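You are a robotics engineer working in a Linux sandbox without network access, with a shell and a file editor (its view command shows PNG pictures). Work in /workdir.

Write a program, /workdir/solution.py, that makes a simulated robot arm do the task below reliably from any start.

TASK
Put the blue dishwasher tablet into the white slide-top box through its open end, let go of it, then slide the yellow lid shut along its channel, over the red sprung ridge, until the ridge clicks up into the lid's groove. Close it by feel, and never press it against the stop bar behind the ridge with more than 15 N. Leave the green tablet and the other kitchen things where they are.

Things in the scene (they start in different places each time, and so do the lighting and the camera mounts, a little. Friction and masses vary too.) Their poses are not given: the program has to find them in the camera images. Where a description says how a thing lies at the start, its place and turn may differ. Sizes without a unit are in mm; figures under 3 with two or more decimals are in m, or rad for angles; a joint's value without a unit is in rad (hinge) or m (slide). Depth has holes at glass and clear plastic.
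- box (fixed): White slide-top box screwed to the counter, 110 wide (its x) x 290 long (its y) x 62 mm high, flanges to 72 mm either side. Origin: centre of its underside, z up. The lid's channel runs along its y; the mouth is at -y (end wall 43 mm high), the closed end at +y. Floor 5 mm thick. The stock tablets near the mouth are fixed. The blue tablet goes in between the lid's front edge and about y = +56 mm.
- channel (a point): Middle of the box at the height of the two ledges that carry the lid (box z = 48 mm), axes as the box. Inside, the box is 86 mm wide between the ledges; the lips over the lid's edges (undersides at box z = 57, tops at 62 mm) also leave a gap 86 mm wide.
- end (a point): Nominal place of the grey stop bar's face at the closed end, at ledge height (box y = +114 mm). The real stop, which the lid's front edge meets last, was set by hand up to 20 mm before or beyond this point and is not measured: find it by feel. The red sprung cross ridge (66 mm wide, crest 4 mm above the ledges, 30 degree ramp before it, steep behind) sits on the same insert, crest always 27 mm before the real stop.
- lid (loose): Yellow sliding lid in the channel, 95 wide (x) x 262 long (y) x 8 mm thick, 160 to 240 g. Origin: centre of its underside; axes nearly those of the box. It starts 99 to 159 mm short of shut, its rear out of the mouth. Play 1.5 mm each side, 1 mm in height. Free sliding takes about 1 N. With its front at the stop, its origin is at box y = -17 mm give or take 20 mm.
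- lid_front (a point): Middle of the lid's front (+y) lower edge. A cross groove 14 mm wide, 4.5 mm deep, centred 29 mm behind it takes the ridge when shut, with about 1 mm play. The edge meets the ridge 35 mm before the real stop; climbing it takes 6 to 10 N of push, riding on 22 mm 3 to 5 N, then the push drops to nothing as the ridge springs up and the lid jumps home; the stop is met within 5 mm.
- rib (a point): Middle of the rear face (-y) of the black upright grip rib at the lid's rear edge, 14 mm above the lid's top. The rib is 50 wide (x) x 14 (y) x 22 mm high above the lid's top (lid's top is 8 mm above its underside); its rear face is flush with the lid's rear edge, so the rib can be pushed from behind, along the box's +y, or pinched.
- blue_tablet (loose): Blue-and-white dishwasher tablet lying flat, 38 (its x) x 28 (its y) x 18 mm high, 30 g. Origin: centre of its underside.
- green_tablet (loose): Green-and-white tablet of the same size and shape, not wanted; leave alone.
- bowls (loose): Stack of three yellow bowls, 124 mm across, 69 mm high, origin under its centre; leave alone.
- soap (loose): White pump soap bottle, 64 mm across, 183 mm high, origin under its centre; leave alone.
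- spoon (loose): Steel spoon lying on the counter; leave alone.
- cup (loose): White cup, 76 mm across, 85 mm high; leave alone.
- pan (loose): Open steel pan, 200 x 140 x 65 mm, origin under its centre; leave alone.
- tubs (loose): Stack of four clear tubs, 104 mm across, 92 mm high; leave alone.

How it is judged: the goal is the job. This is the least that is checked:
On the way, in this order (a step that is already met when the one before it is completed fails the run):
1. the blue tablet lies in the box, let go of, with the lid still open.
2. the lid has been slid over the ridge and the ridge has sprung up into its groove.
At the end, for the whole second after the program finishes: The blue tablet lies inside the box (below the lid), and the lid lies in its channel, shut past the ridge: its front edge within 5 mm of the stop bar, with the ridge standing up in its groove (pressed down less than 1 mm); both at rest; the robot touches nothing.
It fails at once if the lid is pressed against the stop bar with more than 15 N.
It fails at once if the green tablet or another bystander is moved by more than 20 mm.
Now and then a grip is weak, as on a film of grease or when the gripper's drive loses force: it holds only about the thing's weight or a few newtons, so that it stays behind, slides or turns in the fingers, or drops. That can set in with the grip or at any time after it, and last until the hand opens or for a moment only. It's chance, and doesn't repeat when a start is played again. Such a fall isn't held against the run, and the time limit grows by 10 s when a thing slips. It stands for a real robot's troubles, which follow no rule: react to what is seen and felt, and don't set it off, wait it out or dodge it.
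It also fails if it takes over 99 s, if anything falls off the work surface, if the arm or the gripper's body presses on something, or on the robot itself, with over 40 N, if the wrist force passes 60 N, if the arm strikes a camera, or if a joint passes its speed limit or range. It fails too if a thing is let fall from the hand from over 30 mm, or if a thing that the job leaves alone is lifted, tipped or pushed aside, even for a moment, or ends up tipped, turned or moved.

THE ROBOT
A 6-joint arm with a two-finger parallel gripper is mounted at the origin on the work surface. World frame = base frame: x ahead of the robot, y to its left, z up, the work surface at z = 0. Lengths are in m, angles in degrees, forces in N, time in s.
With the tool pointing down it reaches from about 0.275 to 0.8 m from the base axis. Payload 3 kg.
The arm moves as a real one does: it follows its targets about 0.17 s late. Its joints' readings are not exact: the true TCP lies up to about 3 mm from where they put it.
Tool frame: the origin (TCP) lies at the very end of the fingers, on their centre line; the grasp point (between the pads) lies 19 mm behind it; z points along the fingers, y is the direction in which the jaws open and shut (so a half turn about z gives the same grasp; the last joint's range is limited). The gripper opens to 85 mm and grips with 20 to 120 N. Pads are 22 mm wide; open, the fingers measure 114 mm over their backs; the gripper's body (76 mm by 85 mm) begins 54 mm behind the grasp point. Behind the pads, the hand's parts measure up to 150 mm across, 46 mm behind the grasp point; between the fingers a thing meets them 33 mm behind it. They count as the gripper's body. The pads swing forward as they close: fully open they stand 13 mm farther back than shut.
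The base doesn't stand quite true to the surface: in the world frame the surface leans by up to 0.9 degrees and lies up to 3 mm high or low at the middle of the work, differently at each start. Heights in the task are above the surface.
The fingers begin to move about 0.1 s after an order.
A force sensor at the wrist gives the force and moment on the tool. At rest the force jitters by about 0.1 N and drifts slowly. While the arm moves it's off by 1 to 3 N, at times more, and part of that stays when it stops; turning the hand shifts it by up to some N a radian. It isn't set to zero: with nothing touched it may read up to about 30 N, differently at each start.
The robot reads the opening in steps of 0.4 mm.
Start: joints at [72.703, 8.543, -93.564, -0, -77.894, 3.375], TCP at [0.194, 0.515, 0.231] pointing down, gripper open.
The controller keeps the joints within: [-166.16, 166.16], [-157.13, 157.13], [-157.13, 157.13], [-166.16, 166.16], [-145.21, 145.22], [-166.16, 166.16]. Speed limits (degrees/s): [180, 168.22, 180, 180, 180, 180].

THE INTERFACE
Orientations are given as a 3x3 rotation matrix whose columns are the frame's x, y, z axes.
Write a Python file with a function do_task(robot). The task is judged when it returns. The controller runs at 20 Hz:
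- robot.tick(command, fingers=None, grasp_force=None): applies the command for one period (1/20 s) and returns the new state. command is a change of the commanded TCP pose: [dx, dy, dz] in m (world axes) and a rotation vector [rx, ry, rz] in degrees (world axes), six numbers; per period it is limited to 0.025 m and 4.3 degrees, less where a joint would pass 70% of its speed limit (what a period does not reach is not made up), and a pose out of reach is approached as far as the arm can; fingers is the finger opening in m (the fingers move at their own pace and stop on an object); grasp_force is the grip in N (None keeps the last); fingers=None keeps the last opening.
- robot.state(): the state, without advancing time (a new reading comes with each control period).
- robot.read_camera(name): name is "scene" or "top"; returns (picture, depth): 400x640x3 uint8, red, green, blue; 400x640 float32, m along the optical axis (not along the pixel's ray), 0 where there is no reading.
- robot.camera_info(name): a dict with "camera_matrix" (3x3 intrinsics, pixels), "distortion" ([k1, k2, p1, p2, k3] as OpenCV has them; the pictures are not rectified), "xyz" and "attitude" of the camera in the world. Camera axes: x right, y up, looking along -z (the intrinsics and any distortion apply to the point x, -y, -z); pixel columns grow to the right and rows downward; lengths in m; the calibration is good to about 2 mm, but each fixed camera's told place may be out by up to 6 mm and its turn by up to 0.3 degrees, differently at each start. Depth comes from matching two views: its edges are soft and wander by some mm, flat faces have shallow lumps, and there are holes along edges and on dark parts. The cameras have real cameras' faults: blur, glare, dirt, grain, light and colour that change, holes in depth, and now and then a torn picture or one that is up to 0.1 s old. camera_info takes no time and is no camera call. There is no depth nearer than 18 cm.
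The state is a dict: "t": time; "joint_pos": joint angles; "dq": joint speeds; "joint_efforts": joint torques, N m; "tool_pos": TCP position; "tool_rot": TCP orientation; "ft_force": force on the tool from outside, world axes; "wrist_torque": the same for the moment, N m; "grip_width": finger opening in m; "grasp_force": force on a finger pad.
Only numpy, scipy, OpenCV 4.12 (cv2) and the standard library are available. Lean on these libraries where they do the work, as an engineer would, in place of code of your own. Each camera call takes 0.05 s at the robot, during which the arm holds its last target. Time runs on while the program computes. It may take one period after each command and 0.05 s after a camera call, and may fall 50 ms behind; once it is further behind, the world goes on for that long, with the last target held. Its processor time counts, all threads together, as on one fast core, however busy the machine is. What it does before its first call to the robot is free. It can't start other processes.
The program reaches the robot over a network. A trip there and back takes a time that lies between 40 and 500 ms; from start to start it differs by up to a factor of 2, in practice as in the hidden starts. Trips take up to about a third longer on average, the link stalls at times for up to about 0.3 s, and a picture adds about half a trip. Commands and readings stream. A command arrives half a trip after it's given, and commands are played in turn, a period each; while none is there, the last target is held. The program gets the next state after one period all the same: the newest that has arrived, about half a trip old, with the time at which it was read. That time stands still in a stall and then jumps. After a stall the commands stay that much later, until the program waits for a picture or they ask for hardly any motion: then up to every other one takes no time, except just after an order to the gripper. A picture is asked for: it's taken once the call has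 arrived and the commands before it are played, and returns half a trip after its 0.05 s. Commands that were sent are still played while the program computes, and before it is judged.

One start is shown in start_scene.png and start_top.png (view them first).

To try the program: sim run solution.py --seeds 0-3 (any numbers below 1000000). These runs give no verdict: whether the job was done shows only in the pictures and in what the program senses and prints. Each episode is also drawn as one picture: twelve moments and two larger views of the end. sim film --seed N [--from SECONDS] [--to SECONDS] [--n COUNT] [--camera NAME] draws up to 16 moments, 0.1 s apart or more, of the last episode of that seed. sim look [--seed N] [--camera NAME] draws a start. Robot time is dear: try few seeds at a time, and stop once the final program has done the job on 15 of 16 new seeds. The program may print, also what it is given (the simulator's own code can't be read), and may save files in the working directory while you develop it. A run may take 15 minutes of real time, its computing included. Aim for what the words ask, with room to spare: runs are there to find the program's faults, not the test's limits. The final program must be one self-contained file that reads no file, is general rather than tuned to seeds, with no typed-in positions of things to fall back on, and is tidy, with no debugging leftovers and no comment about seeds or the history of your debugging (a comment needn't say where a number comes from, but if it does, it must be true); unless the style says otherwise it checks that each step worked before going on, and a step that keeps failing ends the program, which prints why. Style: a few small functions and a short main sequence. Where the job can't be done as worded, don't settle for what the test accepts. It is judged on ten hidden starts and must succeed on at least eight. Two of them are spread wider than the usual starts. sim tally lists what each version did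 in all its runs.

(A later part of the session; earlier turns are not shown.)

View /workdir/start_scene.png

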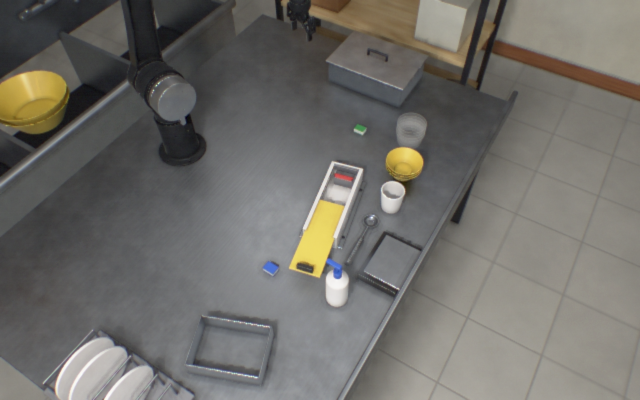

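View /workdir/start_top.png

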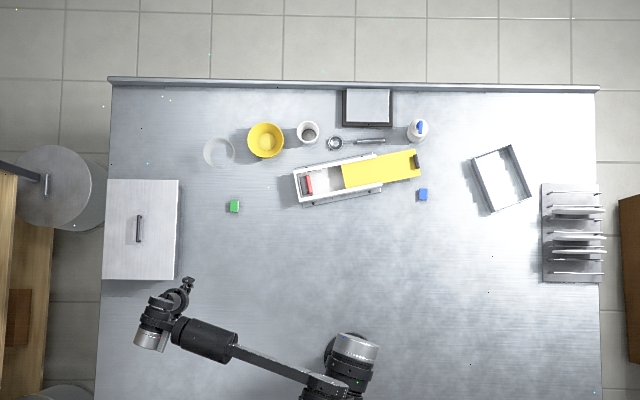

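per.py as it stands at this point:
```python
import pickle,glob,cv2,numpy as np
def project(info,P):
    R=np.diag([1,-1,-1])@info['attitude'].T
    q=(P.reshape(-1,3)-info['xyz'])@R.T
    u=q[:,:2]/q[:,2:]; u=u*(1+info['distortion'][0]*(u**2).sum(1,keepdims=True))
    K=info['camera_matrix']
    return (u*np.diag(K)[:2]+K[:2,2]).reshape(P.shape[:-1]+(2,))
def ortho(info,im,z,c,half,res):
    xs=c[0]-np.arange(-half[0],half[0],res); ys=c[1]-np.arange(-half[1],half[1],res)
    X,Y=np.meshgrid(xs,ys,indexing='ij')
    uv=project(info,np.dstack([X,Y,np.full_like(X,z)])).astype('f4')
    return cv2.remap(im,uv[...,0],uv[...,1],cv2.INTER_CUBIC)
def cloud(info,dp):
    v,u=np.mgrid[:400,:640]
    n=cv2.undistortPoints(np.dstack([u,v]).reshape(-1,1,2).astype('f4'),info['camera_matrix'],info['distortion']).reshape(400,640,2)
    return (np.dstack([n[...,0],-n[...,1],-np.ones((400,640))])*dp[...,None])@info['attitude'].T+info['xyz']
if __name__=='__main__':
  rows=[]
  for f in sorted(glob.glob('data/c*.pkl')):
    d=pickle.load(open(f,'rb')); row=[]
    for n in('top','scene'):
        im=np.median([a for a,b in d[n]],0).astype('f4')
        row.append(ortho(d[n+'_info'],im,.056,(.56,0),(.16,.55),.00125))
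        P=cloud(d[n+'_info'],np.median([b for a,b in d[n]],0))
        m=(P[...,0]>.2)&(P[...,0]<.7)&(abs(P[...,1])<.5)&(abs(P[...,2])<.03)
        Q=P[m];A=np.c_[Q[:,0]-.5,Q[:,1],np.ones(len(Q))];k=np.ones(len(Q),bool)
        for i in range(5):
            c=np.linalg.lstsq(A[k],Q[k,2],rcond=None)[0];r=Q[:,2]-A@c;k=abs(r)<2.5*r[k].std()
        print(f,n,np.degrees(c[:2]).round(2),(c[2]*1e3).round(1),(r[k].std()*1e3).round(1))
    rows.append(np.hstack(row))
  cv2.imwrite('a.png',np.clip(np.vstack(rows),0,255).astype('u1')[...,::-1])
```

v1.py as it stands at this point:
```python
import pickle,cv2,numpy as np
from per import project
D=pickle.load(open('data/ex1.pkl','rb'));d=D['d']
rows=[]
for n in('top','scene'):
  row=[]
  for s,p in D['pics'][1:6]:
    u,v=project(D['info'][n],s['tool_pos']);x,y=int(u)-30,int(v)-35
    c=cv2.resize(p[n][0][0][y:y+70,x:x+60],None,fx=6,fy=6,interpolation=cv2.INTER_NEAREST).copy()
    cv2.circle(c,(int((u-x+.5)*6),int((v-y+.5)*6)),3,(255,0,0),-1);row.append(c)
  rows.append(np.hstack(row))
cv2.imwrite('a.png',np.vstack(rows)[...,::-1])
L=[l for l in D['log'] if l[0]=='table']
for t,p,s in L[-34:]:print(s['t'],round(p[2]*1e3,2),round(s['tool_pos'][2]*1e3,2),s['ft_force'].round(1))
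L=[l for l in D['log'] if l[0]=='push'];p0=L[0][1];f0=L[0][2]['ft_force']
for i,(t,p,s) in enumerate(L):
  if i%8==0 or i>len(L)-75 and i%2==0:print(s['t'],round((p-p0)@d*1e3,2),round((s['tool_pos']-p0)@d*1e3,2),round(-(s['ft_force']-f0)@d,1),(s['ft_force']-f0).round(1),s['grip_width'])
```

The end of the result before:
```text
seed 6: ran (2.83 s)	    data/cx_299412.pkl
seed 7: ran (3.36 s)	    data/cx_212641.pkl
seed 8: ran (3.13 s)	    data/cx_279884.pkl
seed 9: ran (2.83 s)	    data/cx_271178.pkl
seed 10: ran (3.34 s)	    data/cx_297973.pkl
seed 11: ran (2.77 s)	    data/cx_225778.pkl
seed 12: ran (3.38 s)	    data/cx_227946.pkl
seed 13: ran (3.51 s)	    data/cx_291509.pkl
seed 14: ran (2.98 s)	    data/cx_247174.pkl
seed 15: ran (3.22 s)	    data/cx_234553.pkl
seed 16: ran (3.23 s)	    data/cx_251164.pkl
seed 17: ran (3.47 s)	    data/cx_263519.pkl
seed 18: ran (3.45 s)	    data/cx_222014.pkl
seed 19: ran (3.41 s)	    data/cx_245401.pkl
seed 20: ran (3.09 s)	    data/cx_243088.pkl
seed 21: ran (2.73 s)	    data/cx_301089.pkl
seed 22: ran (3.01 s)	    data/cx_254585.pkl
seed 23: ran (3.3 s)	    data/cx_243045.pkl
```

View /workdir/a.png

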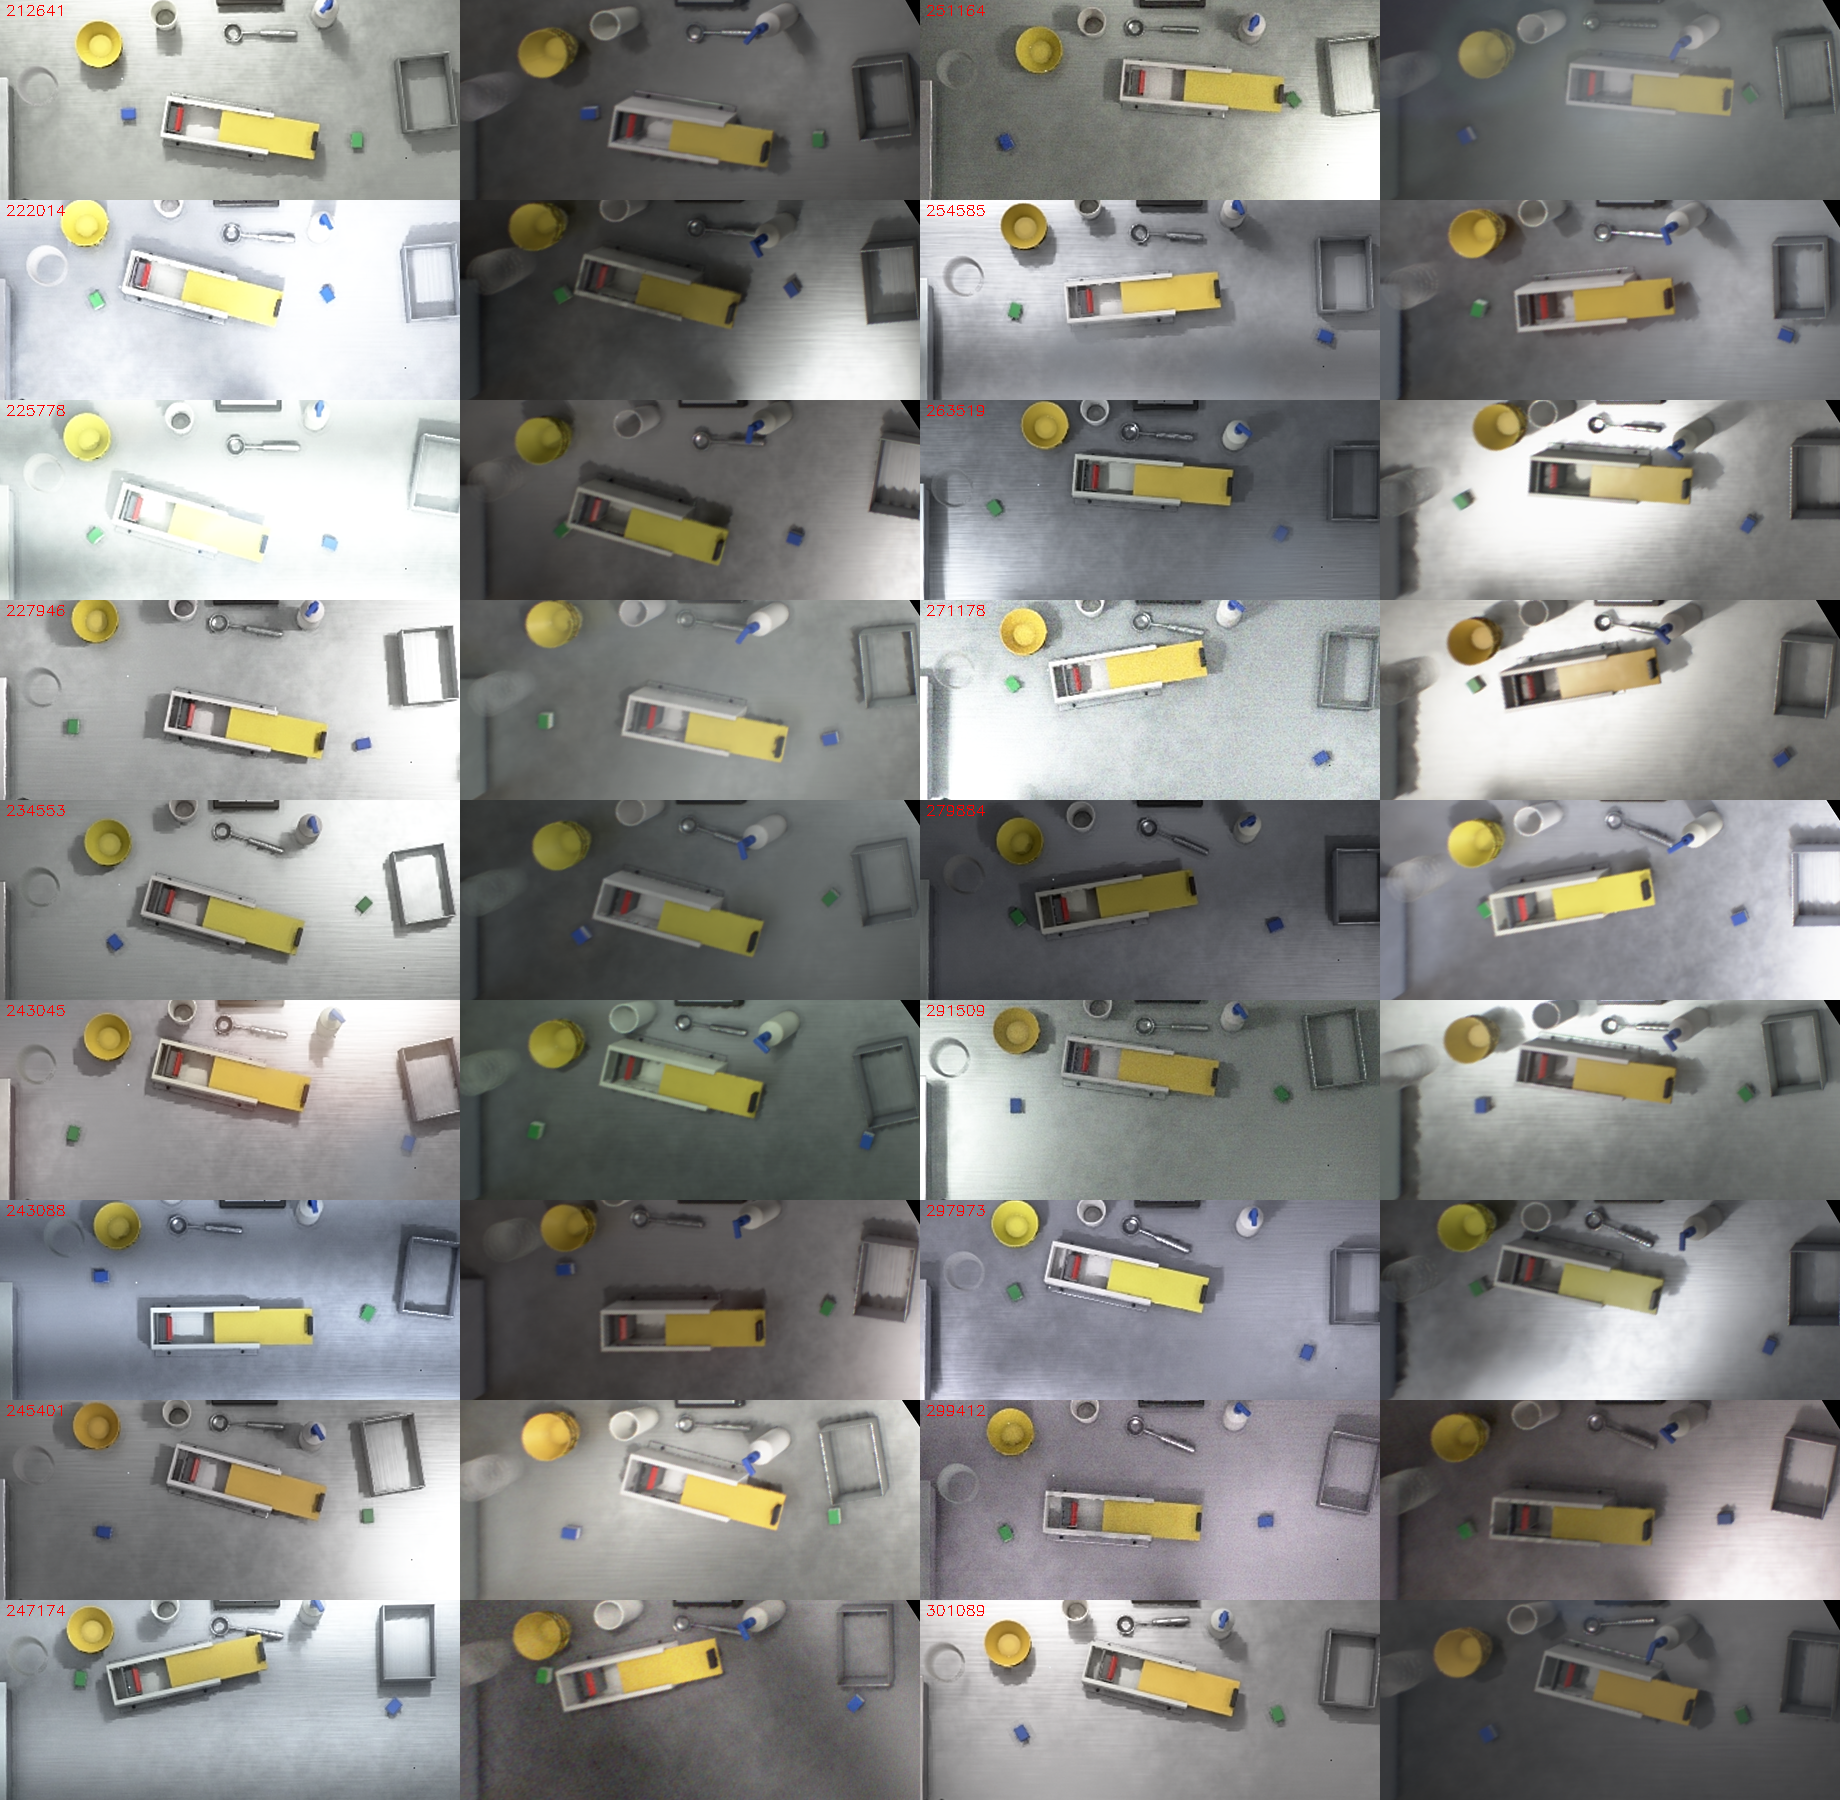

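```bash
cd /workdir; cat > v2.py <<'E'
import pickle,glob,cv2,numpy as np
from per import *
rows=[]
for k in ('243045','279884','251164'):
    d=pickle.load(open('data/cx_%s.pkl'%k,'rb'));row=[]
    for n in('top','scene'):
        dp=np.median([b for a,b in d[n]],0).astype('f4');dp=cv2.medianBlur(dp,3)
        P=cloud(d[n+'_info'],dp)[dp>0];P=P[(P[:,2]<.25)&(P[:,2]>-.04)];P=P[np.argsort(P[:,2])]
        im=np.zeros((350,850),'u1')
        for p in P: cv2.circle(im,(int((.62-p[1])/.0015),int((.8-p[0])/.0015)),1,int(np.clip(40+p[2]*2000,1,255)),-1)
        c=cv2.applyColorMap(im,cv2.COLORMAP_TURBO);c[im==0]=0;row.append(c)
    rows.append(np.hstack(row))
row=[]
for k,(x,y) in (('227946',(.42,-.36)),('254585',(.445,-.47)),('245401',(.455,.34)),('234553',(.425,.31))):
    d=pickle.load(open('data/cx_%s.pkl'%k,'rb'))
    for n in('top','scene'):
        u,v=project(d[n+'_info'],np.array([x,y,.01])).astype(int)
        im=np.mean([a for a,b in d[n]],0)[v-13:v+13,u-13:u+13]
        row.append(cv2.resize(np.clip(im*230/im.max(),0,255).astype('u1')[...,::-1],(212,212),interpolation=cv2.INTER_CUBIC))
rows.append(np.pad(np.hstack(row),((0,0),(0,4),(0,0))))
cv2.imwrite('a.png',np.vstack(rows))
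E
python3 v2.py
```

View /workdir/a.png

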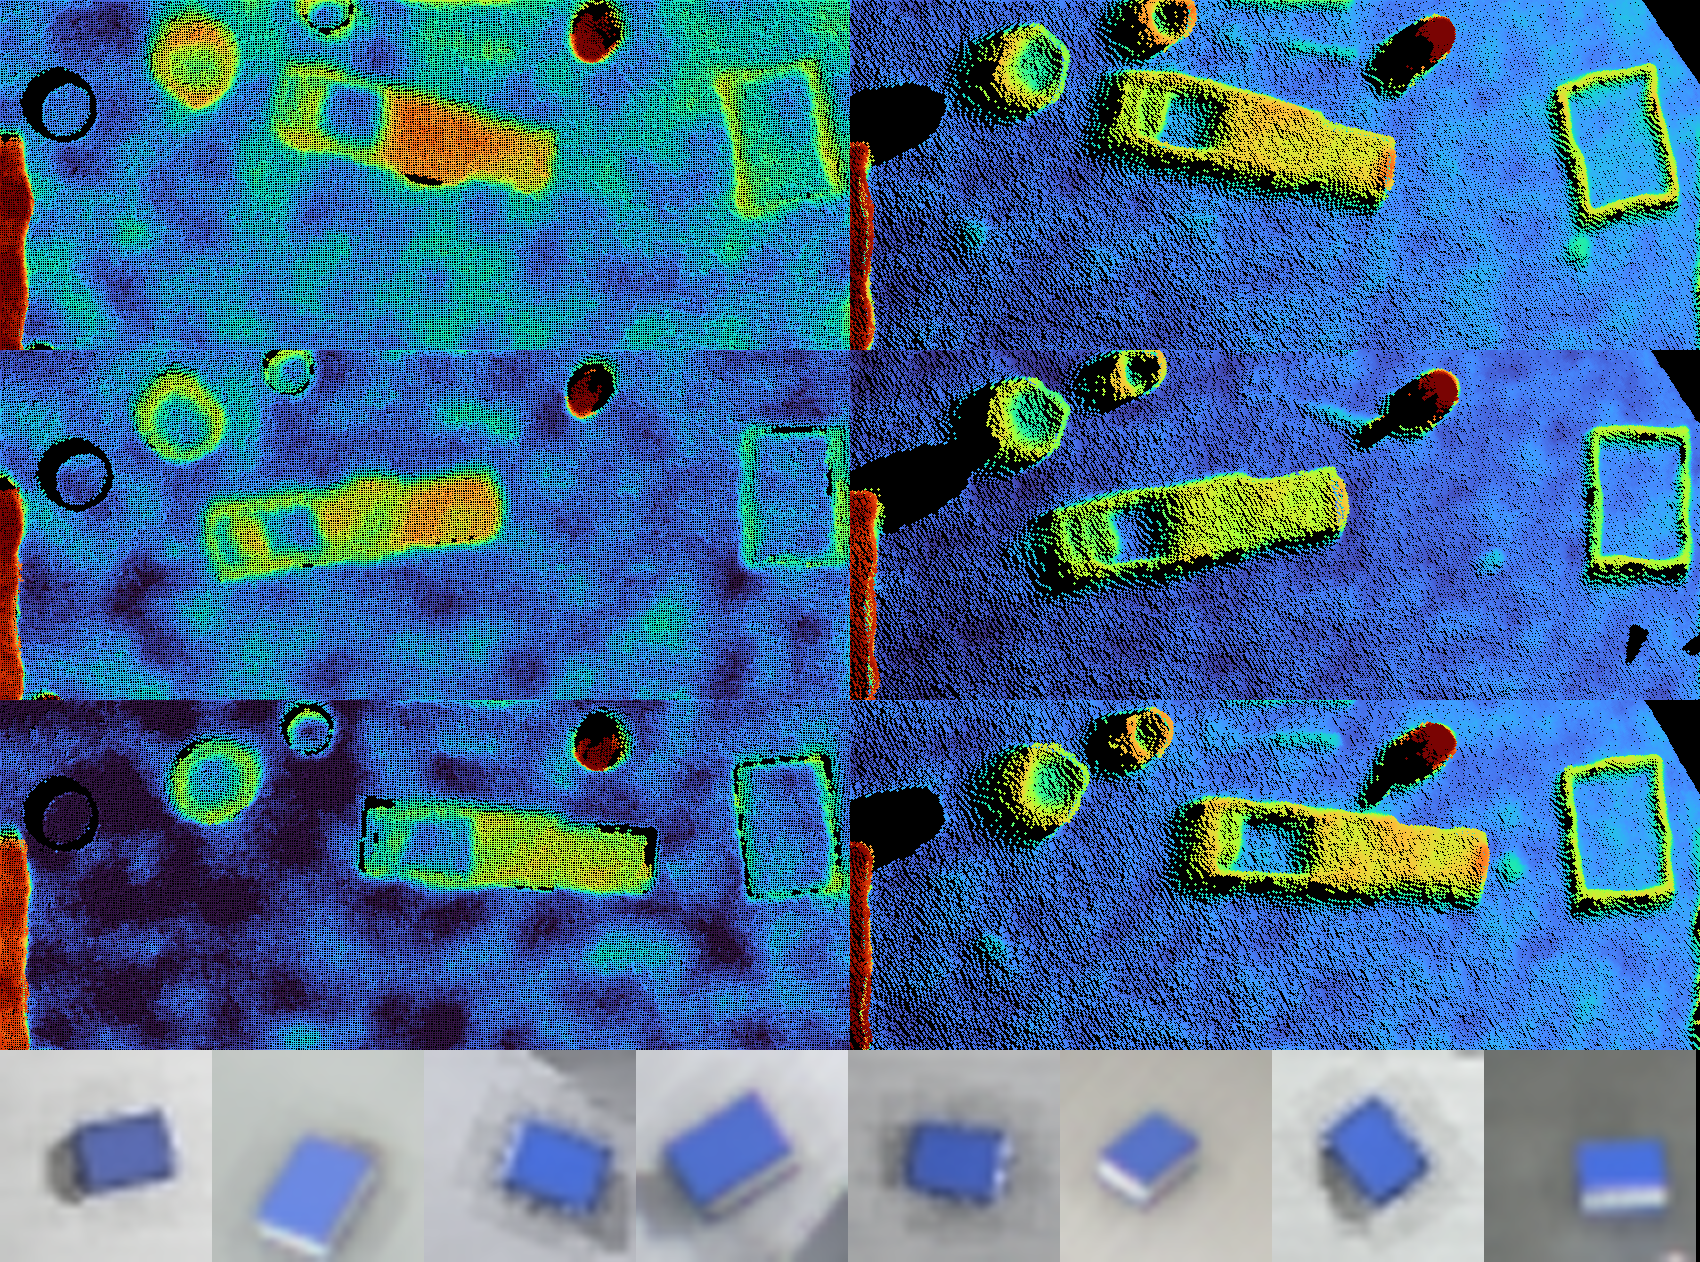

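```bash
cd /workdir; cat > solution.py <<'E'
"""Put the blue tablet into the slide-top box and push the lid shut by feel.

The cameras are first corrected against the fingertips, shown over the yellow lid.
Lengths are in m, angles in rad, forces in N.
"""
from itertools import product

import cv2
import numpy as np
from scipy.optimize import least_squares
from scipy.spatial.transform import Rotation

PERIOD = 0.05
UP = np.array([0.0, 0.0, 1.0])
LID_LENGTH, LID_TOP, TABLET_HEIGHT = 0.262, 0.056, 0.018
TRAVEL_HEIGHT = 0.23    # fingertips above everything on the counter
CARRY_HEIGHT = 0.105    # held tablet above the box and its rib
GRASP_HEIGHT = 0.007    # fingertips above the tablet's underside
RELEASE_HEIGHT = 0.020  # any lower and the knuckles would meet the box's lips
PUSH_HEIGHT = 0.060     # fingertips behind the rib, above the mouth's end wall
DROP_SPOT = 0.032       # tablet's centre ahead of the lid's front edge


class Failure(Exception):
    """A step did not work and the job cannot go on."""


def block(x, y, z):
    """Corners of the block that spans the three ranges."""
    return np.array(list(product(x, y, z)))


def turn(yaw):
    return Rotation.from_rotvec(yaw * UP)


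# Shapes are convex parts, painted in order, each with its share of the sought colour.
LID = [(block((-.0475, .0475), (-.131, .131), (-.008, 0)), 0.5),
       (block((-.0475, .0475), (-.131, .131), (0,)), 1),
       (block((-.055, -.043), (0, .16), (-.008, .006)), 0),
       (block((.043, .055), (0, .16), (-.008, .006)), 0),
       (block((-.025, .025), (-.131, -.117), (0, .022)), 0)]
TABLET = [(block((-.019, .019), (-.014, .014), (-.003, 0)), 1)]
SHUT_FINGERS = np.vstack([block((-.011, .011), (-.0075, .0075), (0,)),
                          block((-.011, .011), (-.013, .013), (-.02, -.08))])


# ---------------------------------------------------------------- seeing

class Camera:
    def __init__(self, robot, name):
        info = robot.camera_info(name)
        self.robot, self.name = robot, name
        self.matrix, self.distortion = info["camera_matrix"], info["distortion"]
        self.xyz = np.array(info["xyz"], float)
        self.axes = info["attitude"] * [1, -1, -1]

    def shoot(self):
        """Picture and depth, each the median of three so that a torn frame drops out."""
        frames = zip(*[self.robot.read_camera(self.name) for _ in range(3)])
        return [np.median(f, axis=0).astype(np.float32) for f in frames]

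    def cloud(self, depth):
        """World point of each pixel, NaN where there is no reading."""
        pixels = np.indices(depth.shape, np.float32)[::-1].reshape(2, -1).T
        rays = cv2.undistortPoints(pixels.copy(), self.matrix, self.distortion)[:, 0]
        rays = np.c_[rays, np.ones(len(rays))].reshape(*depth.shape, 3) @ self.axes.T
        return self.xyz + rays * np.where(depth > 0, depth, np.nan)[..., None]

    def cast(self, points, z):
        """Where the lines of sight through the points meet the height z."""
        rays = points - self.xyz
        return self.xyz + rays * (z - self.xyz[2]) / rays[..., 2:]

    def rectify(self, image, centre, half, step):
        """The image as seen on a level square of 2 * half + 1 cells around centre."""
        corner = centre - [half * step, half * step, 0]
        grid = self.axes.T @ np.c_[[step, 0, 0], [0, step, 0], corner - self.xyz]
        maps = cv2.initUndistortRectifyMap(self.matrix, self.distortion, np.linalg.inv(grid),
                                           np.eye(3), (2 * half + 1,) * 2, cv2.CV_32FC1)
        return cv2.remap(image, *maps, cv2.INTER_CUBIC)

    def match(self, colour, shape, size, centre, reach, yaws=(0,), step=0.001):
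        """Best fit (score 0..1, place, yaw) of a shape within reach of centre, at its height."""
        half = round(size / 2 / step)
        seen = self.rectify(colour, centre, half + round(reach / step), step)
        power = cv2.blur(seen ** 2, (2 * half + 1,) * 2)[half:-half, half:-half]
        norm = (2 * half + 1) * np.sqrt(power + 1)  # the 1 keeps mere grain from scoring
        fits = []
        for yaw in yaws:
            model = np.zeros((2 * half + 1,) * 2, np.uint8)
            for corners, share in shape:
                cells = (self.cast(centre + turn(yaw).apply(corners), centre[2]) - centre) / step
                hull = cv2.convexHull(np.int32(16 * (cells[:, :2] + half)))
                cv2.fillConvexPoly(model, hull, int(255 * share), cv2.LINE_AA, 4)
            model = edges(cv2.GaussianBlur(np.float32(model), (0, 0), 0.002 / step), 0.008 / step)
            scores = cv2.matchTemplate(seen, model / np.linalg.norm(model), cv2.TM_CCORR) / norm
            _, score, _, cell = cv2.minMaxLoc(scores)
            fits.append((score, centre + np.r_[np.array(cell) - len(scores) // 2, 0] * step, yaw))
        return max(fits, key=lambda fit: fit[0])


def edges(image, sigma):
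    return image - cv2.GaussianBlur(image, (0, 0), sigma, borderType=cv2.BORDER_REPLICATE)


def yellow(rgb):
    return edges((rgb[..., 0] + rgb[..., 1]) / 2 - rgb[..., 2], 2.5)


def blue(rgb, cloud):
    """Blueness, blanked around tall things such as the soap's blue pump."""
    tall = cv2.dilate(np.uint8(cloud[..., 2] > 0.12), np.ones((31, 31), np.uint8))
    tint = rgb[..., 2] - rgb[..., :2].max(axis=2)
    background = cv2.medianBlur(np.uint8(np.clip(tint + 128, 0, 255)), 41) - np.float32(128)
    return edges(np.maximum(tint - background, 0), 2.5) * (tall == 0)


def triangulate(cameras, points):
    """The point nearest to each camera's line of sight, and the gap between the two lines."""
    a, b = (p - c.xyz for c, p in zip(cameras, points))
    s, t = np.linalg.lstsq(np.c_[a, -b], points[1] - points[0], rcond=None)[0]
    a, b = points[0] + s * a, points[1] + t * b
    return (a + b) / 2, np.linalg.norm(a - b)


def counter_plane(cloud):
    """Slopes and height (a, b, c) of the counter z = a x + b y + c, as depth has it."""
    points = cloud[::4, ::4].reshape(-1, 3)
    points = points[(np.hypot(points[:, 0], points[:, 1]) < 0.75) & (points[:, 0] > 0.1)
                    & (abs(points[:, 2]) < 0.04)]
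    return least_squares(lambda p: points[:, :2] @ p[:2] + p[2] - points[:, 2], np.zeros(3),
                         loss="cauchy", f_scale=0.005).x


class Box:
    """Frame on the counter under the open lid's front edge; y is the way the lid shuts."""

    def __init__(self, lid_centre, yaw, slopes):
        self.yaw = yaw
        self.rotation = Rotation.from_rotvec([slopes[1], -slopes[0], 0]) * turn(yaw)
        self.across, self.along, _ = self.rotation.as_matrix().T
        self.origin = lid_centre + self.rotation.apply([0, LID_LENGTH / 2, -LID_TOP])

    def world(self, x, y, z):
        return self.origin + self.rotation.apply([x, y, z])

    def local(self, point):
        return self.rotation.inv().apply(point - self.origin)

    def above(self, point, height):
        """The point at that height over the counter."""
        return self.world(*self.local(point)[:2], height)


def find_box(cameras, shots, slopes):
    colours = [yellow(rgb) for rgb, _ in shots]
    _, centre, yaw = max((c.match(colour, LID, 0.32, np.array([0.5, 0, LID_TOP]), 0.35,
                                  np.radians(np.arange(0, 360, 4)), 0.005)
                          for c, colour in zip(cameras, colours)), key=lambda fit: fit[0])
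    scores, points, yaws = zip(*[c.match(colour, LID, 0.32, centre, 0.04,
                                         yaw + np.radians(np.arange(-4, 4.1, 0.5)))
                                 for c, colour in zip(cameras, colours)])
    if min(scores) < 0.35:
        raise Failure("the lid is not to be seen by both cameras")
    return Box(triangulate(cameras, points)[0], np.mean(yaws), slopes)


def find_tablet(cameras, shots, box):
    """Centre of the blue tablet's underside, and the yaw of its long side."""
    colours = [blue(rgb, c.cloud(depth)) for c, (rgb, depth) in zip(cameras, shots)]
    yaws = np.radians(np.arange(0, 180, 4))
    _, centre, _ = max((c.match(colour, TABLET, 0.07, box.world(0, 0, TABLET_HEIGHT), 0.7,
                                yaws[::5], 0.004)
                        for c, colour in zip(cameras, colours)), key=lambda fit: fit[0])
    centre = box.above(centre, TABLET_HEIGHT)
    scores, points, yaws = zip(*[c.match(colour, TABLET, 0.07, centre, 0.06, yaws)
                                 for c, colour in zip(cameras, colours)])
    if max(scores) < 0.5:
        raise Failure("the blue tablet is not to be seen")
    best = int(scores[1] > scores[0] + 0.15)  # the view from the top is the more exact
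    top, gap = triangulate(cameras, points)
    lies_on_box = min(scores) > 0.5 and gap < 0.008 and box.local(top)[2] > 0.05
    return (top if lies_on_box else points[best]) - TABLET_HEIGHT * UP, yaws[best]


def find_obstacles(camera, depth):
    """Points of the things that stand on the counter, raised since depth rounds tops off."""
    cloud = camera.cloud(cv2.medianBlur(depth, 3))
    plane = counter_plane(cloud)
    points = cloud.reshape(-1, 3)
    height = points[:, 2] - points[:, :2] @ plane[:2] - plane[2]
    return points[(height > 0.03) & (height < 0.2)] + 0.012 * UP
E
cat > t1.py <<'E'
import pickle,glob,cv2,numpy as np,time,sys
import solution as S
cv2.setNumThreads(1)
class Fake:
    def __init__(s,d):s.d=d;s.i=0
    def camera_info(s,n):return s.d[n+'_info']
    def read_camera(s,n):s.i+=1;return s.d[n][s.i%3]
m0=S.Camera.match;log=[]
def m(s,*a,**k):
    r=m0(s,*a,**k);log.append(r);return r
S.Camera.match=m
tiles=[]
for f in sorted(glob.glob('data/c*.pkl')):
    r=Fake(pickle.load(open(f,'rb')));cams=[S.Camera(r,n) for n in('top','scene')];t=time.time();log.clear()
    shots=[c.shoot() for c in cams];sl=np.mean([S.counter_plane(c.cloud(s[1])) for c,s in zip(cams,shots)],0)[:2]
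    box=S.find_box(cams,shots,sl);t1=time.time()
    flip=[m0(c,S.yellow(s[0]),S.LID,.32,log[2][1],.04,box.yaw+np.pi+np.radians(np.arange(-4,5,2)),.005)[0] for c,s in zip(cams,shots)]
    for c,l in zip(cams,log[2:4]): c.xyz+=box.world(0,-.131,.056)-c.cast(l[1],box.world(0,-.131,.056)[2])
    tb=S.find_tablet(cams,shots,box)
    print(f[5:-4],'sc',np.round([l[0] for l in log],2),'flip',np.round(flip,2),'yaw',np.degrees([log[i][2] for i in(2,3,6,7)]).round(1),'z %.1f'%(box.origin[2]*1e3),'dT',((log[6][1]-log[7][1])[:2]*1e3).round(0),'%.1f %.1f'%(t1-t,time.time()-t1))
E
python3 t1.py
```

```text
c0_238680 sc [0.6  0.43 0.85 0.77 0.75 0.74 0.89 0.86] flip [0.29 0.3 ] yaw [345.5 347.5  40.   40. ] z 16.8 dT [-1.  1.] 0.5 0.2
c1_266933 sc [0.65 0.5  0.89 0.83 0.76 0.68 0.91 0.92] flip [0.31 0.28] yaw [15. 16. 36. 36.] z -19.4 dT [0. 3.] 0.5 0.2
c2_219434 sc [0.59 0.49 0.87 0.85 0.76 0.67 0.9  0.95] flip [0.29 0.28] yaw [ 2.5  4.  76.  76. ] z 1.9 dT [-1. -3.] 0.5 0.2
c3_252398 sc [0.61 0.37 0.84 0.62 0.73 0.59 0.91 0.86] flip [0.27 0.29] yaw [343. 345. 164. 164.] z 18.9 dT [0. 2.] 0.4 0.2
c4_244893 sc [0.67 0.43 0.89 0.71 0.76 0.81 0.9  0.86] flip [0.28 0.3 ] yaw [352.  354.5 136.  136. ] z -0.9 dT [1. 2.] 0.4 0.2
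c5_258507 sc [0.65 0.44 0.89 0.75 0.74 0.74 0.89 0.89] flip [0.31 0.35] yaw [345. 347. 112. 112.] z 8.0 dT [ 3. -3.] 0.4 0.2
cx_212641 sc [0.61 0.53 0.9  0.82 0.76 0.72 0.9  0.89] flip [0.3  0.33] yaw [350.5 352.   92.   92. ] z 13.1 dT [-1. -1.] 0.4 0.2
cx_222014 sc [0.63 0.45 0.87 0.81 0.74 0.61 0.91 0.9 ] flip [0.32 0.32] yaw [345.5 347.   32.   36. ] z -5.5 dT [1. 0.] 0.4 0.2
cx_225778 sc [0.56 0.5  0.78 0.8  0.79 0.66 0.88 0.93] flip [0.32 0.31] yaw [344.  345.5  68.   68. ] z -9.9 dT [1. 1.] 0.5 0.2
cx_227946 sc [0.59 0.47 0.87 0.82 0.77 0.73 0.91 0.95] flip [0.28 0.28] yaw [348.5 350.  100.  100. ] z -15.9 dT [-1. -1.] 0.4 0.2
cx_234553 sc [0.62 0.45 0.87 0.77 0.77 0.77 0.91 0.89] flip [0.3  0.34] yaw [344. 346.  40.  36.] z -8.7 dT [-3. -2.] 0.5 0.2
cx_243045 sc [0.57 0.49 0.85 0.8  0.72 0.64 0.86 0.92] flip [0.31 0.31] yaw [346.  347.5 164.  160. ] z 13.0 dT [ 0. -4.] 0.4 0.2
cx_243088 sc [0.58 0.47 0.88 0.82 0.78 0.73 0.91 0.89] flip [0.32 0.3 ] yaw [ 0.5  1.5 96.  96. ] z -2.8 dT [-2. -2.] 0.5 0.2
cx_245401 sc [0.6  0.43 0.83 0.77 0.76 0.71 0.9  0.86] flip [0.26 0.31] yaw [344.5 346.5  80.   80. ] z 5.9 dT [-1. -1.] 0.5 0.2
cx_247174 sc [0.66 0.51 0.87 0.85 0.77 0.68 0.91 0.94] flip [0.3  0.29] yaw [ 12.5  13.  136.  136. ] z 2.5 dT [ 0. -1.] 0.5 0.2
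cx_251164 sc [0.58 0.39 0.84 0.76 0.76 0.69 0.9  0.84] flip [0.27 0.29] yaw [354.5 355.5  28.   28. ] z 9.9 dT [ 0. -1.] 0.5 0.2
cx_254585 sc [0.66 0.52 0.87 0.88 0.74 0.58 0.91 0.93] flip [0.29 0.26] yaw [ 5.  6. 68. 68.] z 7.4 dT [ 0. -3.] 0.4 0.2
cx_263519 sc [0.59 0.33 0.86 0.64 0.71 0.66 0.88 0.95] flip [0.3  0.26] yaw [355. 357. 148. 148.] z -17.7 dT [-1.  2.] 0.5 0.2
cx_271178 sc [0.62 0.4  0.85 0.73 0.72 0.69 0.89 0.92] flip [0.29 0.23] yaw [  9.   10.5 124.  124. ] z 14.2 dT [-1. -2.] 0.5 0.2
cx_279884 sc [0.59 0.48 0.85 0.84 0.72 0.68 0.89 0.95] flip [0.28 0.32] yaw [  9.5  10.5 112.  112. ] z -13.3 dT [ 0. -2.] 0.4 0.2
cx_291509 sc [0.66 0.41 0.85 0.76 0.67 0.67 0.88 0.85] flip [0.28 0.25] yaw [351.5 353.    0.    4. ] z 5.4 dT [-3.  2.] 0.5 0.2
cx_297973 sc [0.65 0.41 0.88 0.71 0.75 0.64 0.91 0.93] flip [0.31 0.33] yaw [347.5 349.5 156.  160. ] z -1.2 dT [0. 2.] 0.4 0.2
cx_299412 sc [0.6  0.5  0.87 0.8  0.83 0.71 0.91 0.84] flip [0.28 0.28] yaw [355.5 357.   92.   96. ] z 10.2 dT [-3.  1.] 0.4 0.2
cx_301089 sc [0.63 0.47 0.88 0.77 0.77 0.71 0.91 0.86] flip [0.3  0.31] yaw [345.5 346.5  32.   28. ] z 5.5 dT [-1. -1.] 0.4 0.1
```

```bash
cd /workdir; sed -i 's/(0, .16), (-.008, .006))/(0, .16), (0, .006))/' solution.py; cat >> solution.py <<'E'


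# ---------------------------------------------------------------- moving

def attitude(yaw, lean):
    """Tool pointing down with its jaws opening along yaw, then leaned by a rotation vector."""
    return Rotation.from_rotvec(lean) * turn(yaw + np.pi / 2) * Rotation.from_rotvec([np.pi, 0, 0])


def polar(point):
    return np.array([np.hypot(point[0], point[1]), np.arctan2(point[1], point[0]), point[2]])


class Arm:
    """Keeps track of the commanded pose and moves it smoothly."""

    def __init__(self, robot):
        self.robot, self.state = robot, robot.state()
        self.point = self.home = np.array(self.state["tool_pos"])
        self.rotation = Rotation.from_matrix(self.state["tool_rot"])
        jaws = self.state["tool_rot"][:, 1]
        self.yaw, self.lean = np.arctan2(jaws[1], jaws[0]), np.zeros(3)

    def tick(self, point, **gripper):
        rotation = attitude(self.yaw, self.lean)
        twist = (rotation * self.rotation.inv()).as_rotvec(degrees=True)
        self.state = self.robot.tick(np.r_[point - self.point, twist], **gripper)
        self.point, self.rotation = point, rotation

    def wait(self, seconds):
        """Hold still; returns the force felt at the end."""
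        forces = []
        for _ in range(round(seconds / PERIOD)):
            self.tick(self.point)
            forces.append(self.state["ft_force"])
        return np.mean(forces[-4:], axis=0)

    def fingers(self, opening):
        self.tick(self.point, fingers=opening, grasp_force=25)

    def settle(self):
        """Wait until the arm has caught up with its commands."""
        for _ in range(60):
            self.tick(self.point)
            if (np.linalg.norm(self.state["tool_pos"] - self.point) < 0.004
                    and np.abs(self.state["dq"]).max() < 0.4):
                return
        raise Failure("the arm does not reach its target")

    def move(self, point, yaw=None, lean=(0, 0, 0), speed=0.25, stop=lambda: False):
        """Swing about the base to a pose; returns False if stop() cut the move short."""
        start, goal = np.r_[polar(self.point), self.yaw, self.lean], np.r_[polar(point), 0, lean]
        yaws = (self.yaw if yaw is None else yaw) + np.pi * np.arange(-4, 5)
        yaws = yaws[abs(goal[1] - yaws - np.pi / 2) < 2.4]  # within the last joint's range
        goal[3] = yaws[np.argmin(abs(yaws - self.yaw))]
        change = goal - start
        duration = max(np.linalg.norm(point - self.point) / speed, np.linalg.norm(change[3:]) / 0.9,
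                       abs(change[3] - change[1]) / 1.1, 0.3)
        for u in np.linspace(0, 1, int(duration / PERIOD) + 2)[1:]:
            pose = start + change * u * u * (3 - 2 * u)
            self.yaw, self.lean = pose[3], pose[4:]
            self.tick(turn(pose[1]).apply([pose[0], 0, pose[2]]))
            if stop():
                return False
        return True

    def rise(self, z, **options):
        return self.move(np.r_[self.point[:2], z], lean=self.lean, **options)

    def lower(self, point):
        """Go down to point, the last stretch slowly; returns False if something is in the way."""
        self.settle()
        zero = self.wait(0.2)

        def touched():
            return np.linalg.norm(self.state["ft_force"] - zero) > 7

        if (self.move(point + 0.02 * UP, lean=self.lean, speed=0.08, stop=touched)
                and self.move(point, lean=self.lean, speed=0.015, stop=touched)):
            self.wait(0.5)
        if not touched():
            return True
        self.rise(self.state["tool_pos"][2] + 0.003)
        return False


def roomiest(poses, opening, obstacles):
    """Of the poses (point, yaw, lean), the first that leaves the hand room, else the best."""
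    half = opening / 2
    parts = np.array([[0.011, half + 0.015, 0], [0.02, half + 0.032, 0.045],  # half x, half y, start
                      [0.02, max(half + 0.045, 0.064), 0.07], [0.038, 0.043, 0.073]])

    def room(pose):
        local = attitude(*pose[1:]).inv().apply(obstacles - pose[0])[:, None]
        outside = np.dstack([abs(local[..., :2]) - parts[:, :2], local[..., 2] + parts[:, 2]])
        distance = np.linalg.norm(np.maximum(outside, 0), axis=2) + np.minimum(outside.max(2), 0)
        return np.sort(distance.min(axis=1))[:10].mean()

    rooms = [room(pose) for pose in poses]
    return poses[int(np.argmax(np.minimum(rooms, opening and 0.012 or 0.035)))]


# ---------------------------------------------------------------- the steps

def calibrate(arm, cameras, box):
    """Shift each camera until it sees the shut fingertips where the arm says they are."""
    arm.fingers(0)
    lean = -0.7 * box.across  # keeps the wrist out of the top camera's view
    arm.move(box.world(0, -0.1, 0.18), box.yaw, lean)
    for attempt, y in enumerate((-0.1, -0.14, -0.18, -0.07)):
        arm.move(box.world(0, y, LID_TOP + 0.032), lean=lean, speed=0.12)
        arm.settle()
        tip = arm.state["tool_pos"]
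        shape = [(SHUT_FINGERS @ arm.state["tool_rot"].T, 1)]
        errors = []
        for camera in cameras:
            score, seen, _ = camera.match(-yellow(camera.shoot()[0]), shape, 0.044, tip, 0.028)
            if score > 0.5:
                camera.xyz += tip - seen
                errors.append(np.linalg.norm(tip - seen))
        if attempt and len(errors) == len(cameras) and max(errors) < 0.004:
            arm.rise(0.15)
            return
    raise Failure("the cameras do not find the fingertips over the lid")


def holding(arm):
    return 0.012 < arm.state["grip_width"] < 0.042


def pick(arm, tablet, yaw, obstacles):
    """Grip the tablet across its width, or its length if only that leaves room, and lift it."""
    grip = tablet + GRASP_HEIGHT * UP
    obstacles = obstacles[np.linalg.norm((obstacles - tablet)[:, :2], axis=1) > 0.025]
    poses = [(grip, jaws, lean * turn(jaws).apply([1, 0, 0]))
             for lean in (0, 0.25, -0.25) for jaws in (yaw + np.pi / 2, yaw)]
    _, jaws, lean = roomiest(poses, 0.05, obstacles)
    arm.fingers(0.054 if jaws == yaw else 0.046)
    arm.move(np.r_[grip[:2], 0.2], jaws, lean)
    arm.rise(grip[2] + 0.08)
    if not arm.lower(grip):
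        return False
    arm.fingers(0)
    arm.wait(1.2)
    return holding(arm) and arm.rise(CARRY_HEIGHT, speed=0.12, stop=lambda: not holding(arm))


def place(arm, box):
    """Bring the tablet in from the robot's side, away from the soap, and let go in the opening."""
    side = -0.12 * np.sign(box.across @ box.origin)
    for x in (side, 0):
        if not arm.move(box.world(x, DROP_SPOT, CARRY_HEIGHT), box.yaw, speed=0.2,
                        stop=lambda: not holding(arm)):
            return False
    arm.lower(box.world(0, DROP_SPOT, RELEASE_HEIGHT))
    if not holding(arm) or box.local(arm.point)[2] > RELEASE_HEIGHT + 0.015:
        return False
    arm.fingers(arm.state["grip_width"] + 0.009)
    arm.wait(0.8)
    return True


def in_box(box, tablet):
    x, y, z = box.local(tablet)
    return abs(x) < 0.043 and -0.01 < y < 0.12 and z < 0.025


def load_tablet(arm, cameras, shots, box, obstacles):
    """Pick and place until the cameras see the tablet in the box."""
    tablet, yaw = find_tablet(cameras, shots, box)
    for _ in range(3):
        if not (pick(arm, tablet, yaw, obstacles) and place(arm, box)):
            print("the tablet slipped or was in the way; looking for it again")
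        arm.rise(TRAVEL_HEIGHT, speed=0.15)
        arm.move(arm.home)
        arm.settle()
        tablet, yaw = find_tablet(cameras, [c.shoot() for c in cameras], box)
        if in_box(box, tablet):
            return
    raise Failure("the tablet is still not in the box after three tries")


def push_to_click(arm, box, zero):
    """Slide the lid until the steady drag of riding on the ridge falls away."""
    places, pushes = [], []
    while box.local(arm.point)[1] < 0.165 - LID_LENGTH:
        places.append(box.local(arm.state["tool_pos"])[1])
        pushes.append((zero - arm.state["ft_force"]) @ box.along)
        behind = places[-1] - np.array(places)
        drag = np.percentile(np.array(pushes)[behind < 0.018], 25)
        push = np.mean(pushes[-2:])
        if behind[0] > 0.06 and push < min(drag - 1.5, drag / 2):
            return
        if push > 14:
            raise Failure("the lid jams")
        speed = 0.02 if behind[0] < 0.06 else 0.0025 if drag > 2 else 0.005 if push > 2 else 0.008
        arm.tick(arm.point + speed * PERIOD * box.along)
    raise Failure("the ridge did not click")


def touch_stop(arm, box):
    """Creep after the lid until it is felt to stand against the stop bar."""
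    zero = arm.wait(0.7)
    for _ in range(150):
        arm.tick(arm.point + 0.001 * PERIOD * box.along)
        if (zero - arm.state["ft_force"]) @ box.along > 2:
            return
    raise Failure("there is no stop bar behind the click")


def shut_lid(arm, box, obstacles):
    """Push the rib from behind with the shut fingertips, then back away."""
    start = box.world(0, -LID_LENGTH - 0.024, PUSH_HEIGHT)
    poses = [(start, box.yaw + np.pi / 2, lean * box.along) for lean in (0, -0.25, 0.25)]
    _, yaw, lean = roomiest(poses, 0, obstacles[box.local(obstacles)[:, 2] > 0.11])
    arm.fingers(0)
    arm.move(np.r_[start[:2], TRAVEL_HEIGHT], yaw, lean)
    arm.rise(start[2] + 0.06)
    if not arm.lower(start):
        raise Failure("something is in the way behind the lid")
    try:
        push_to_click(arm, box, arm.wait(0.3))
        touch_stop(arm, box)
    finally:
        arm.move(arm.point - 0.012 * box.along, lean=lean, speed=0.04)
        arm.rise(0.14)
        arm.settle()


def do_task(robot):
    arm = Arm(robot)
    cameras = [Camera(robot, "top"), Camera(robot, "scene")]
    shots = [camera.shoot() for camera in cameras]
    slopes = np.mean([counter_plane(c.cloud(s[1])) for c, s in zip(cameras, shots)], axis=0)[:2]
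    try:
        calibrate(arm, cameras, find_box(cameras, shots, slopes))
        box = find_box(cameras, shots, slopes)
        obstacles = find_obstacles(cameras[1], shots[1][1])
        load_tablet(arm, cameras, shots, box, obstacles)
        shut_lid(arm, box, obstacles)
        print("the tablet is in the box and the lid is shut")
    except Failure as failure:
        print("stopped:", failure)
E
python3 t1.py | cut -c1-150 | head -12
python3 - <<'E'
import pickle,numpy as np,solution as S
D=pickle.load(open('data/ex1.pkl','rb'))
class F:
    def camera_info(s,n):return D['info'][n]
cams=[S.Camera(F(),n) for n in('top','scene')]
s,p=D['pics'][1]
for c in cams:
    sc,seen,_=c.match(-S.yellow(p[c.name][0][0].astype('f4')),[(S.SHUT_FINGERS@s['tool_rot'].T,1)],.044,s['tool_pos'],.028);print(sc,seen-s['tool_pos']);c.xyz+=s['tool_pos']-seen
sh=[[a.astype('f4') for a in D['pics'][0][1][c.name][0]] for c in cams]
sl=np.mean([S.counter_plane(c.cloud(s[1])) for c,s in zip(cams,sh)],0)[:2]
b=S.find_box(cams,sh,sl);print(b.origin,sl)
L=[l for l in D['log'] if l[0]=='table'];print('touch',b.local(L[-1][2]['tool_pos']))
L=[l for l in D['log'] if l[0]=='push'];f0=L[0][2]['ft_force']
for l in L[25:45]:print(b.local(l[2]['tool_pos']).round(4),(l[2]['ft_force']-f0).round(1))
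print(S.attitude(np.radians(-20.67),[0,0,0]).as_matrix())
E
```

```text
c0_238680 sc [0.6  0.55 0.85 0.85 0.75 0.75 0.89 0.86] flip [0.29 0.3 ] yaw [345.5 347.   40.   40. ] z 16.0 dT [0. 2.] 0.4 0.2
c1_266933 sc [0.67 0.56 0.89 0.86 0.76 0.69 0.91 0.92] flip [0.29 0.25] yaw [15.5 16.  36.  36. ] z -20.2 dT [1. 3.] 0.5 0.2
c2_219434 sc [0.61 0.57 0.88 0.87 0.75 0.66 0.9  0.95] flip [0.28 0.27] yaw [ 2.5  3.5 76.  76. ] z 1.1 dT [ 0. -2.] 0.5 0.2
c3_252398 sc [0.63 0.44 0.84 0.7  0.74 0.58 0.91 0.86] flip [0.26 0.3 ] yaw [343.  344.5 164.  164. ] z 18.1 dT [1. 3.] 0.4 0.2
c4_244893 sc [0.69 0.51 0.89 0.79 0.77 0.78 0.91 0.87] flip [0.28 0.25] yaw [352.5 353.5 136.  136. ] z -2.5 dT [4. 1.] 0.4 0.2
c5_258507 sc [0.65 0.53 0.89 0.83 0.72 0.72 0.89 0.89] flip [0.31 0.3 ] yaw [345. 346. 112. 112.] z 7.1 dT [ 4. -3.] 0.4 0.2
cx_212641 sc [0.62 0.65 0.9  0.89 0.77 0.71 0.9  0.89] flip [0.3  0.32] yaw [350.5 351.   92.   92. ] z 11.5 dT [ 0. -2.] 0.4 0.2
cx_222014 sc [0.64 0.53 0.87 0.86 0.74 0.63 0.91 0.91] flip [0.32 0.27] yaw [345.5 346.   32.   36. ] z -8.0 dT [2. 0.] 0.4 0.2
cx_225778 sc [0.57 0.61 0.78 0.87 0.78 0.63 0.88 0.94] flip [0.33 0.27] yaw [344.  344.5  68.   68. ] z -11.6 dT [2. 0.] 0.4 0.2
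cx_227946 sc [0.62 0.51 0.87 0.88 0.76 0.72 0.91 0.94] flip [0.28 0.26] yaw [348.5 349.5 100.  100. ] z -16.8 dT [ 0. -1.] 0.4 0.2
cx_234553 sc [0.64 0.53 0.87 0.87 0.78 0.75 0.91 0.89] flip [0.31 0.31] yaw [344.  345.5  40.   36. ] z -11.2 dT [-1. -4.] 0.4 0.2
cx_243045 sc [0.59 0.59 0.85 0.84 0.75 0.66 0.86 0.92] flip [0.3  0.26] yaw [346.5 347.  164.  160. ] z 10.4 dT [ 2. -5.] 0.4 0.2
0.8447237014770508 [-0.004 -0.01   0.   ]
0.8120726346969604 [-0.003 -0.004  0.   ]
[ 0.59139894  0.06934664 -0.00369011] [0.02133023 0.00016299]
touch [-0.18653417 -0.13923483  0.0038199 ]
[-0.0051 -0.2845  0.066 ] [0.1 0.2 0. ]
[-0.0051 -0.2835  0.066 ] [ 0.3 -0.2 -0.1]
[-0.0051 -0.2827  0.0661] [ 0.3 -0.1  0. ]
[-0.0051 -0.2816  0.0661] [ 0.2 -0.2  0. ]
[-0.0051 -0.2809  0.0661] [ 0.1 -0.1 -0. ]
[-0.005  -0.2797  0.0661] [ 0.1 -0.2 -0. ]
[-0.0051 -0.2787  0.0661] [ 0.   0.1 -0.2]
[-0.0051 -0.2777  0.0661] [ 0.2  0.3 -0.2]
[-0.0051 -0.2767  0.0661] [0.2 0.1 0.1]
[-0.0051 -0.2759  0.0661] [ 0.1 -0.2  0.2]
[-0.0051 -0.2749  0.0661] [ 0.2 -0.  -0. ]
[-0.0051 -0.2737  0.0661] [ 0.1 -0.1 -0.2]
[-0.0051 -0.2727  0.0661] [ 0.1 -0.2 -0.1]
[-0.0051 -0.2718  0.0661] [ 0.1 -0.7  0.1]
[-0.0051 -0.2712  0.0661] [-0.  -0.9  0.1]
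[-0.0051 -0.2699  0.0662] [-0.  -0.6 -0. ]
[-0.0051 -0.2689  0.0662] [ 0.  -0.5 -0. ]
[-0.0051 -0.2678  0.0662] [-0.1 -0.7  0.1]
[-0.0051 -0.2672  0.0662] [ 0.1 -1.   0.4]
[-0.0051 -0.2658  0.0662] [ 0.2 -1.3  0.7]
[[ 3.52984998e-01  9.35628982e-01  1.14581504e-16]
 [ 9.35628982e-01 -3.52984998e-01 -4.32281948e-17]
 [-1.23259516e-32  1.22464680e-16 -1.00000000e+00]]
```

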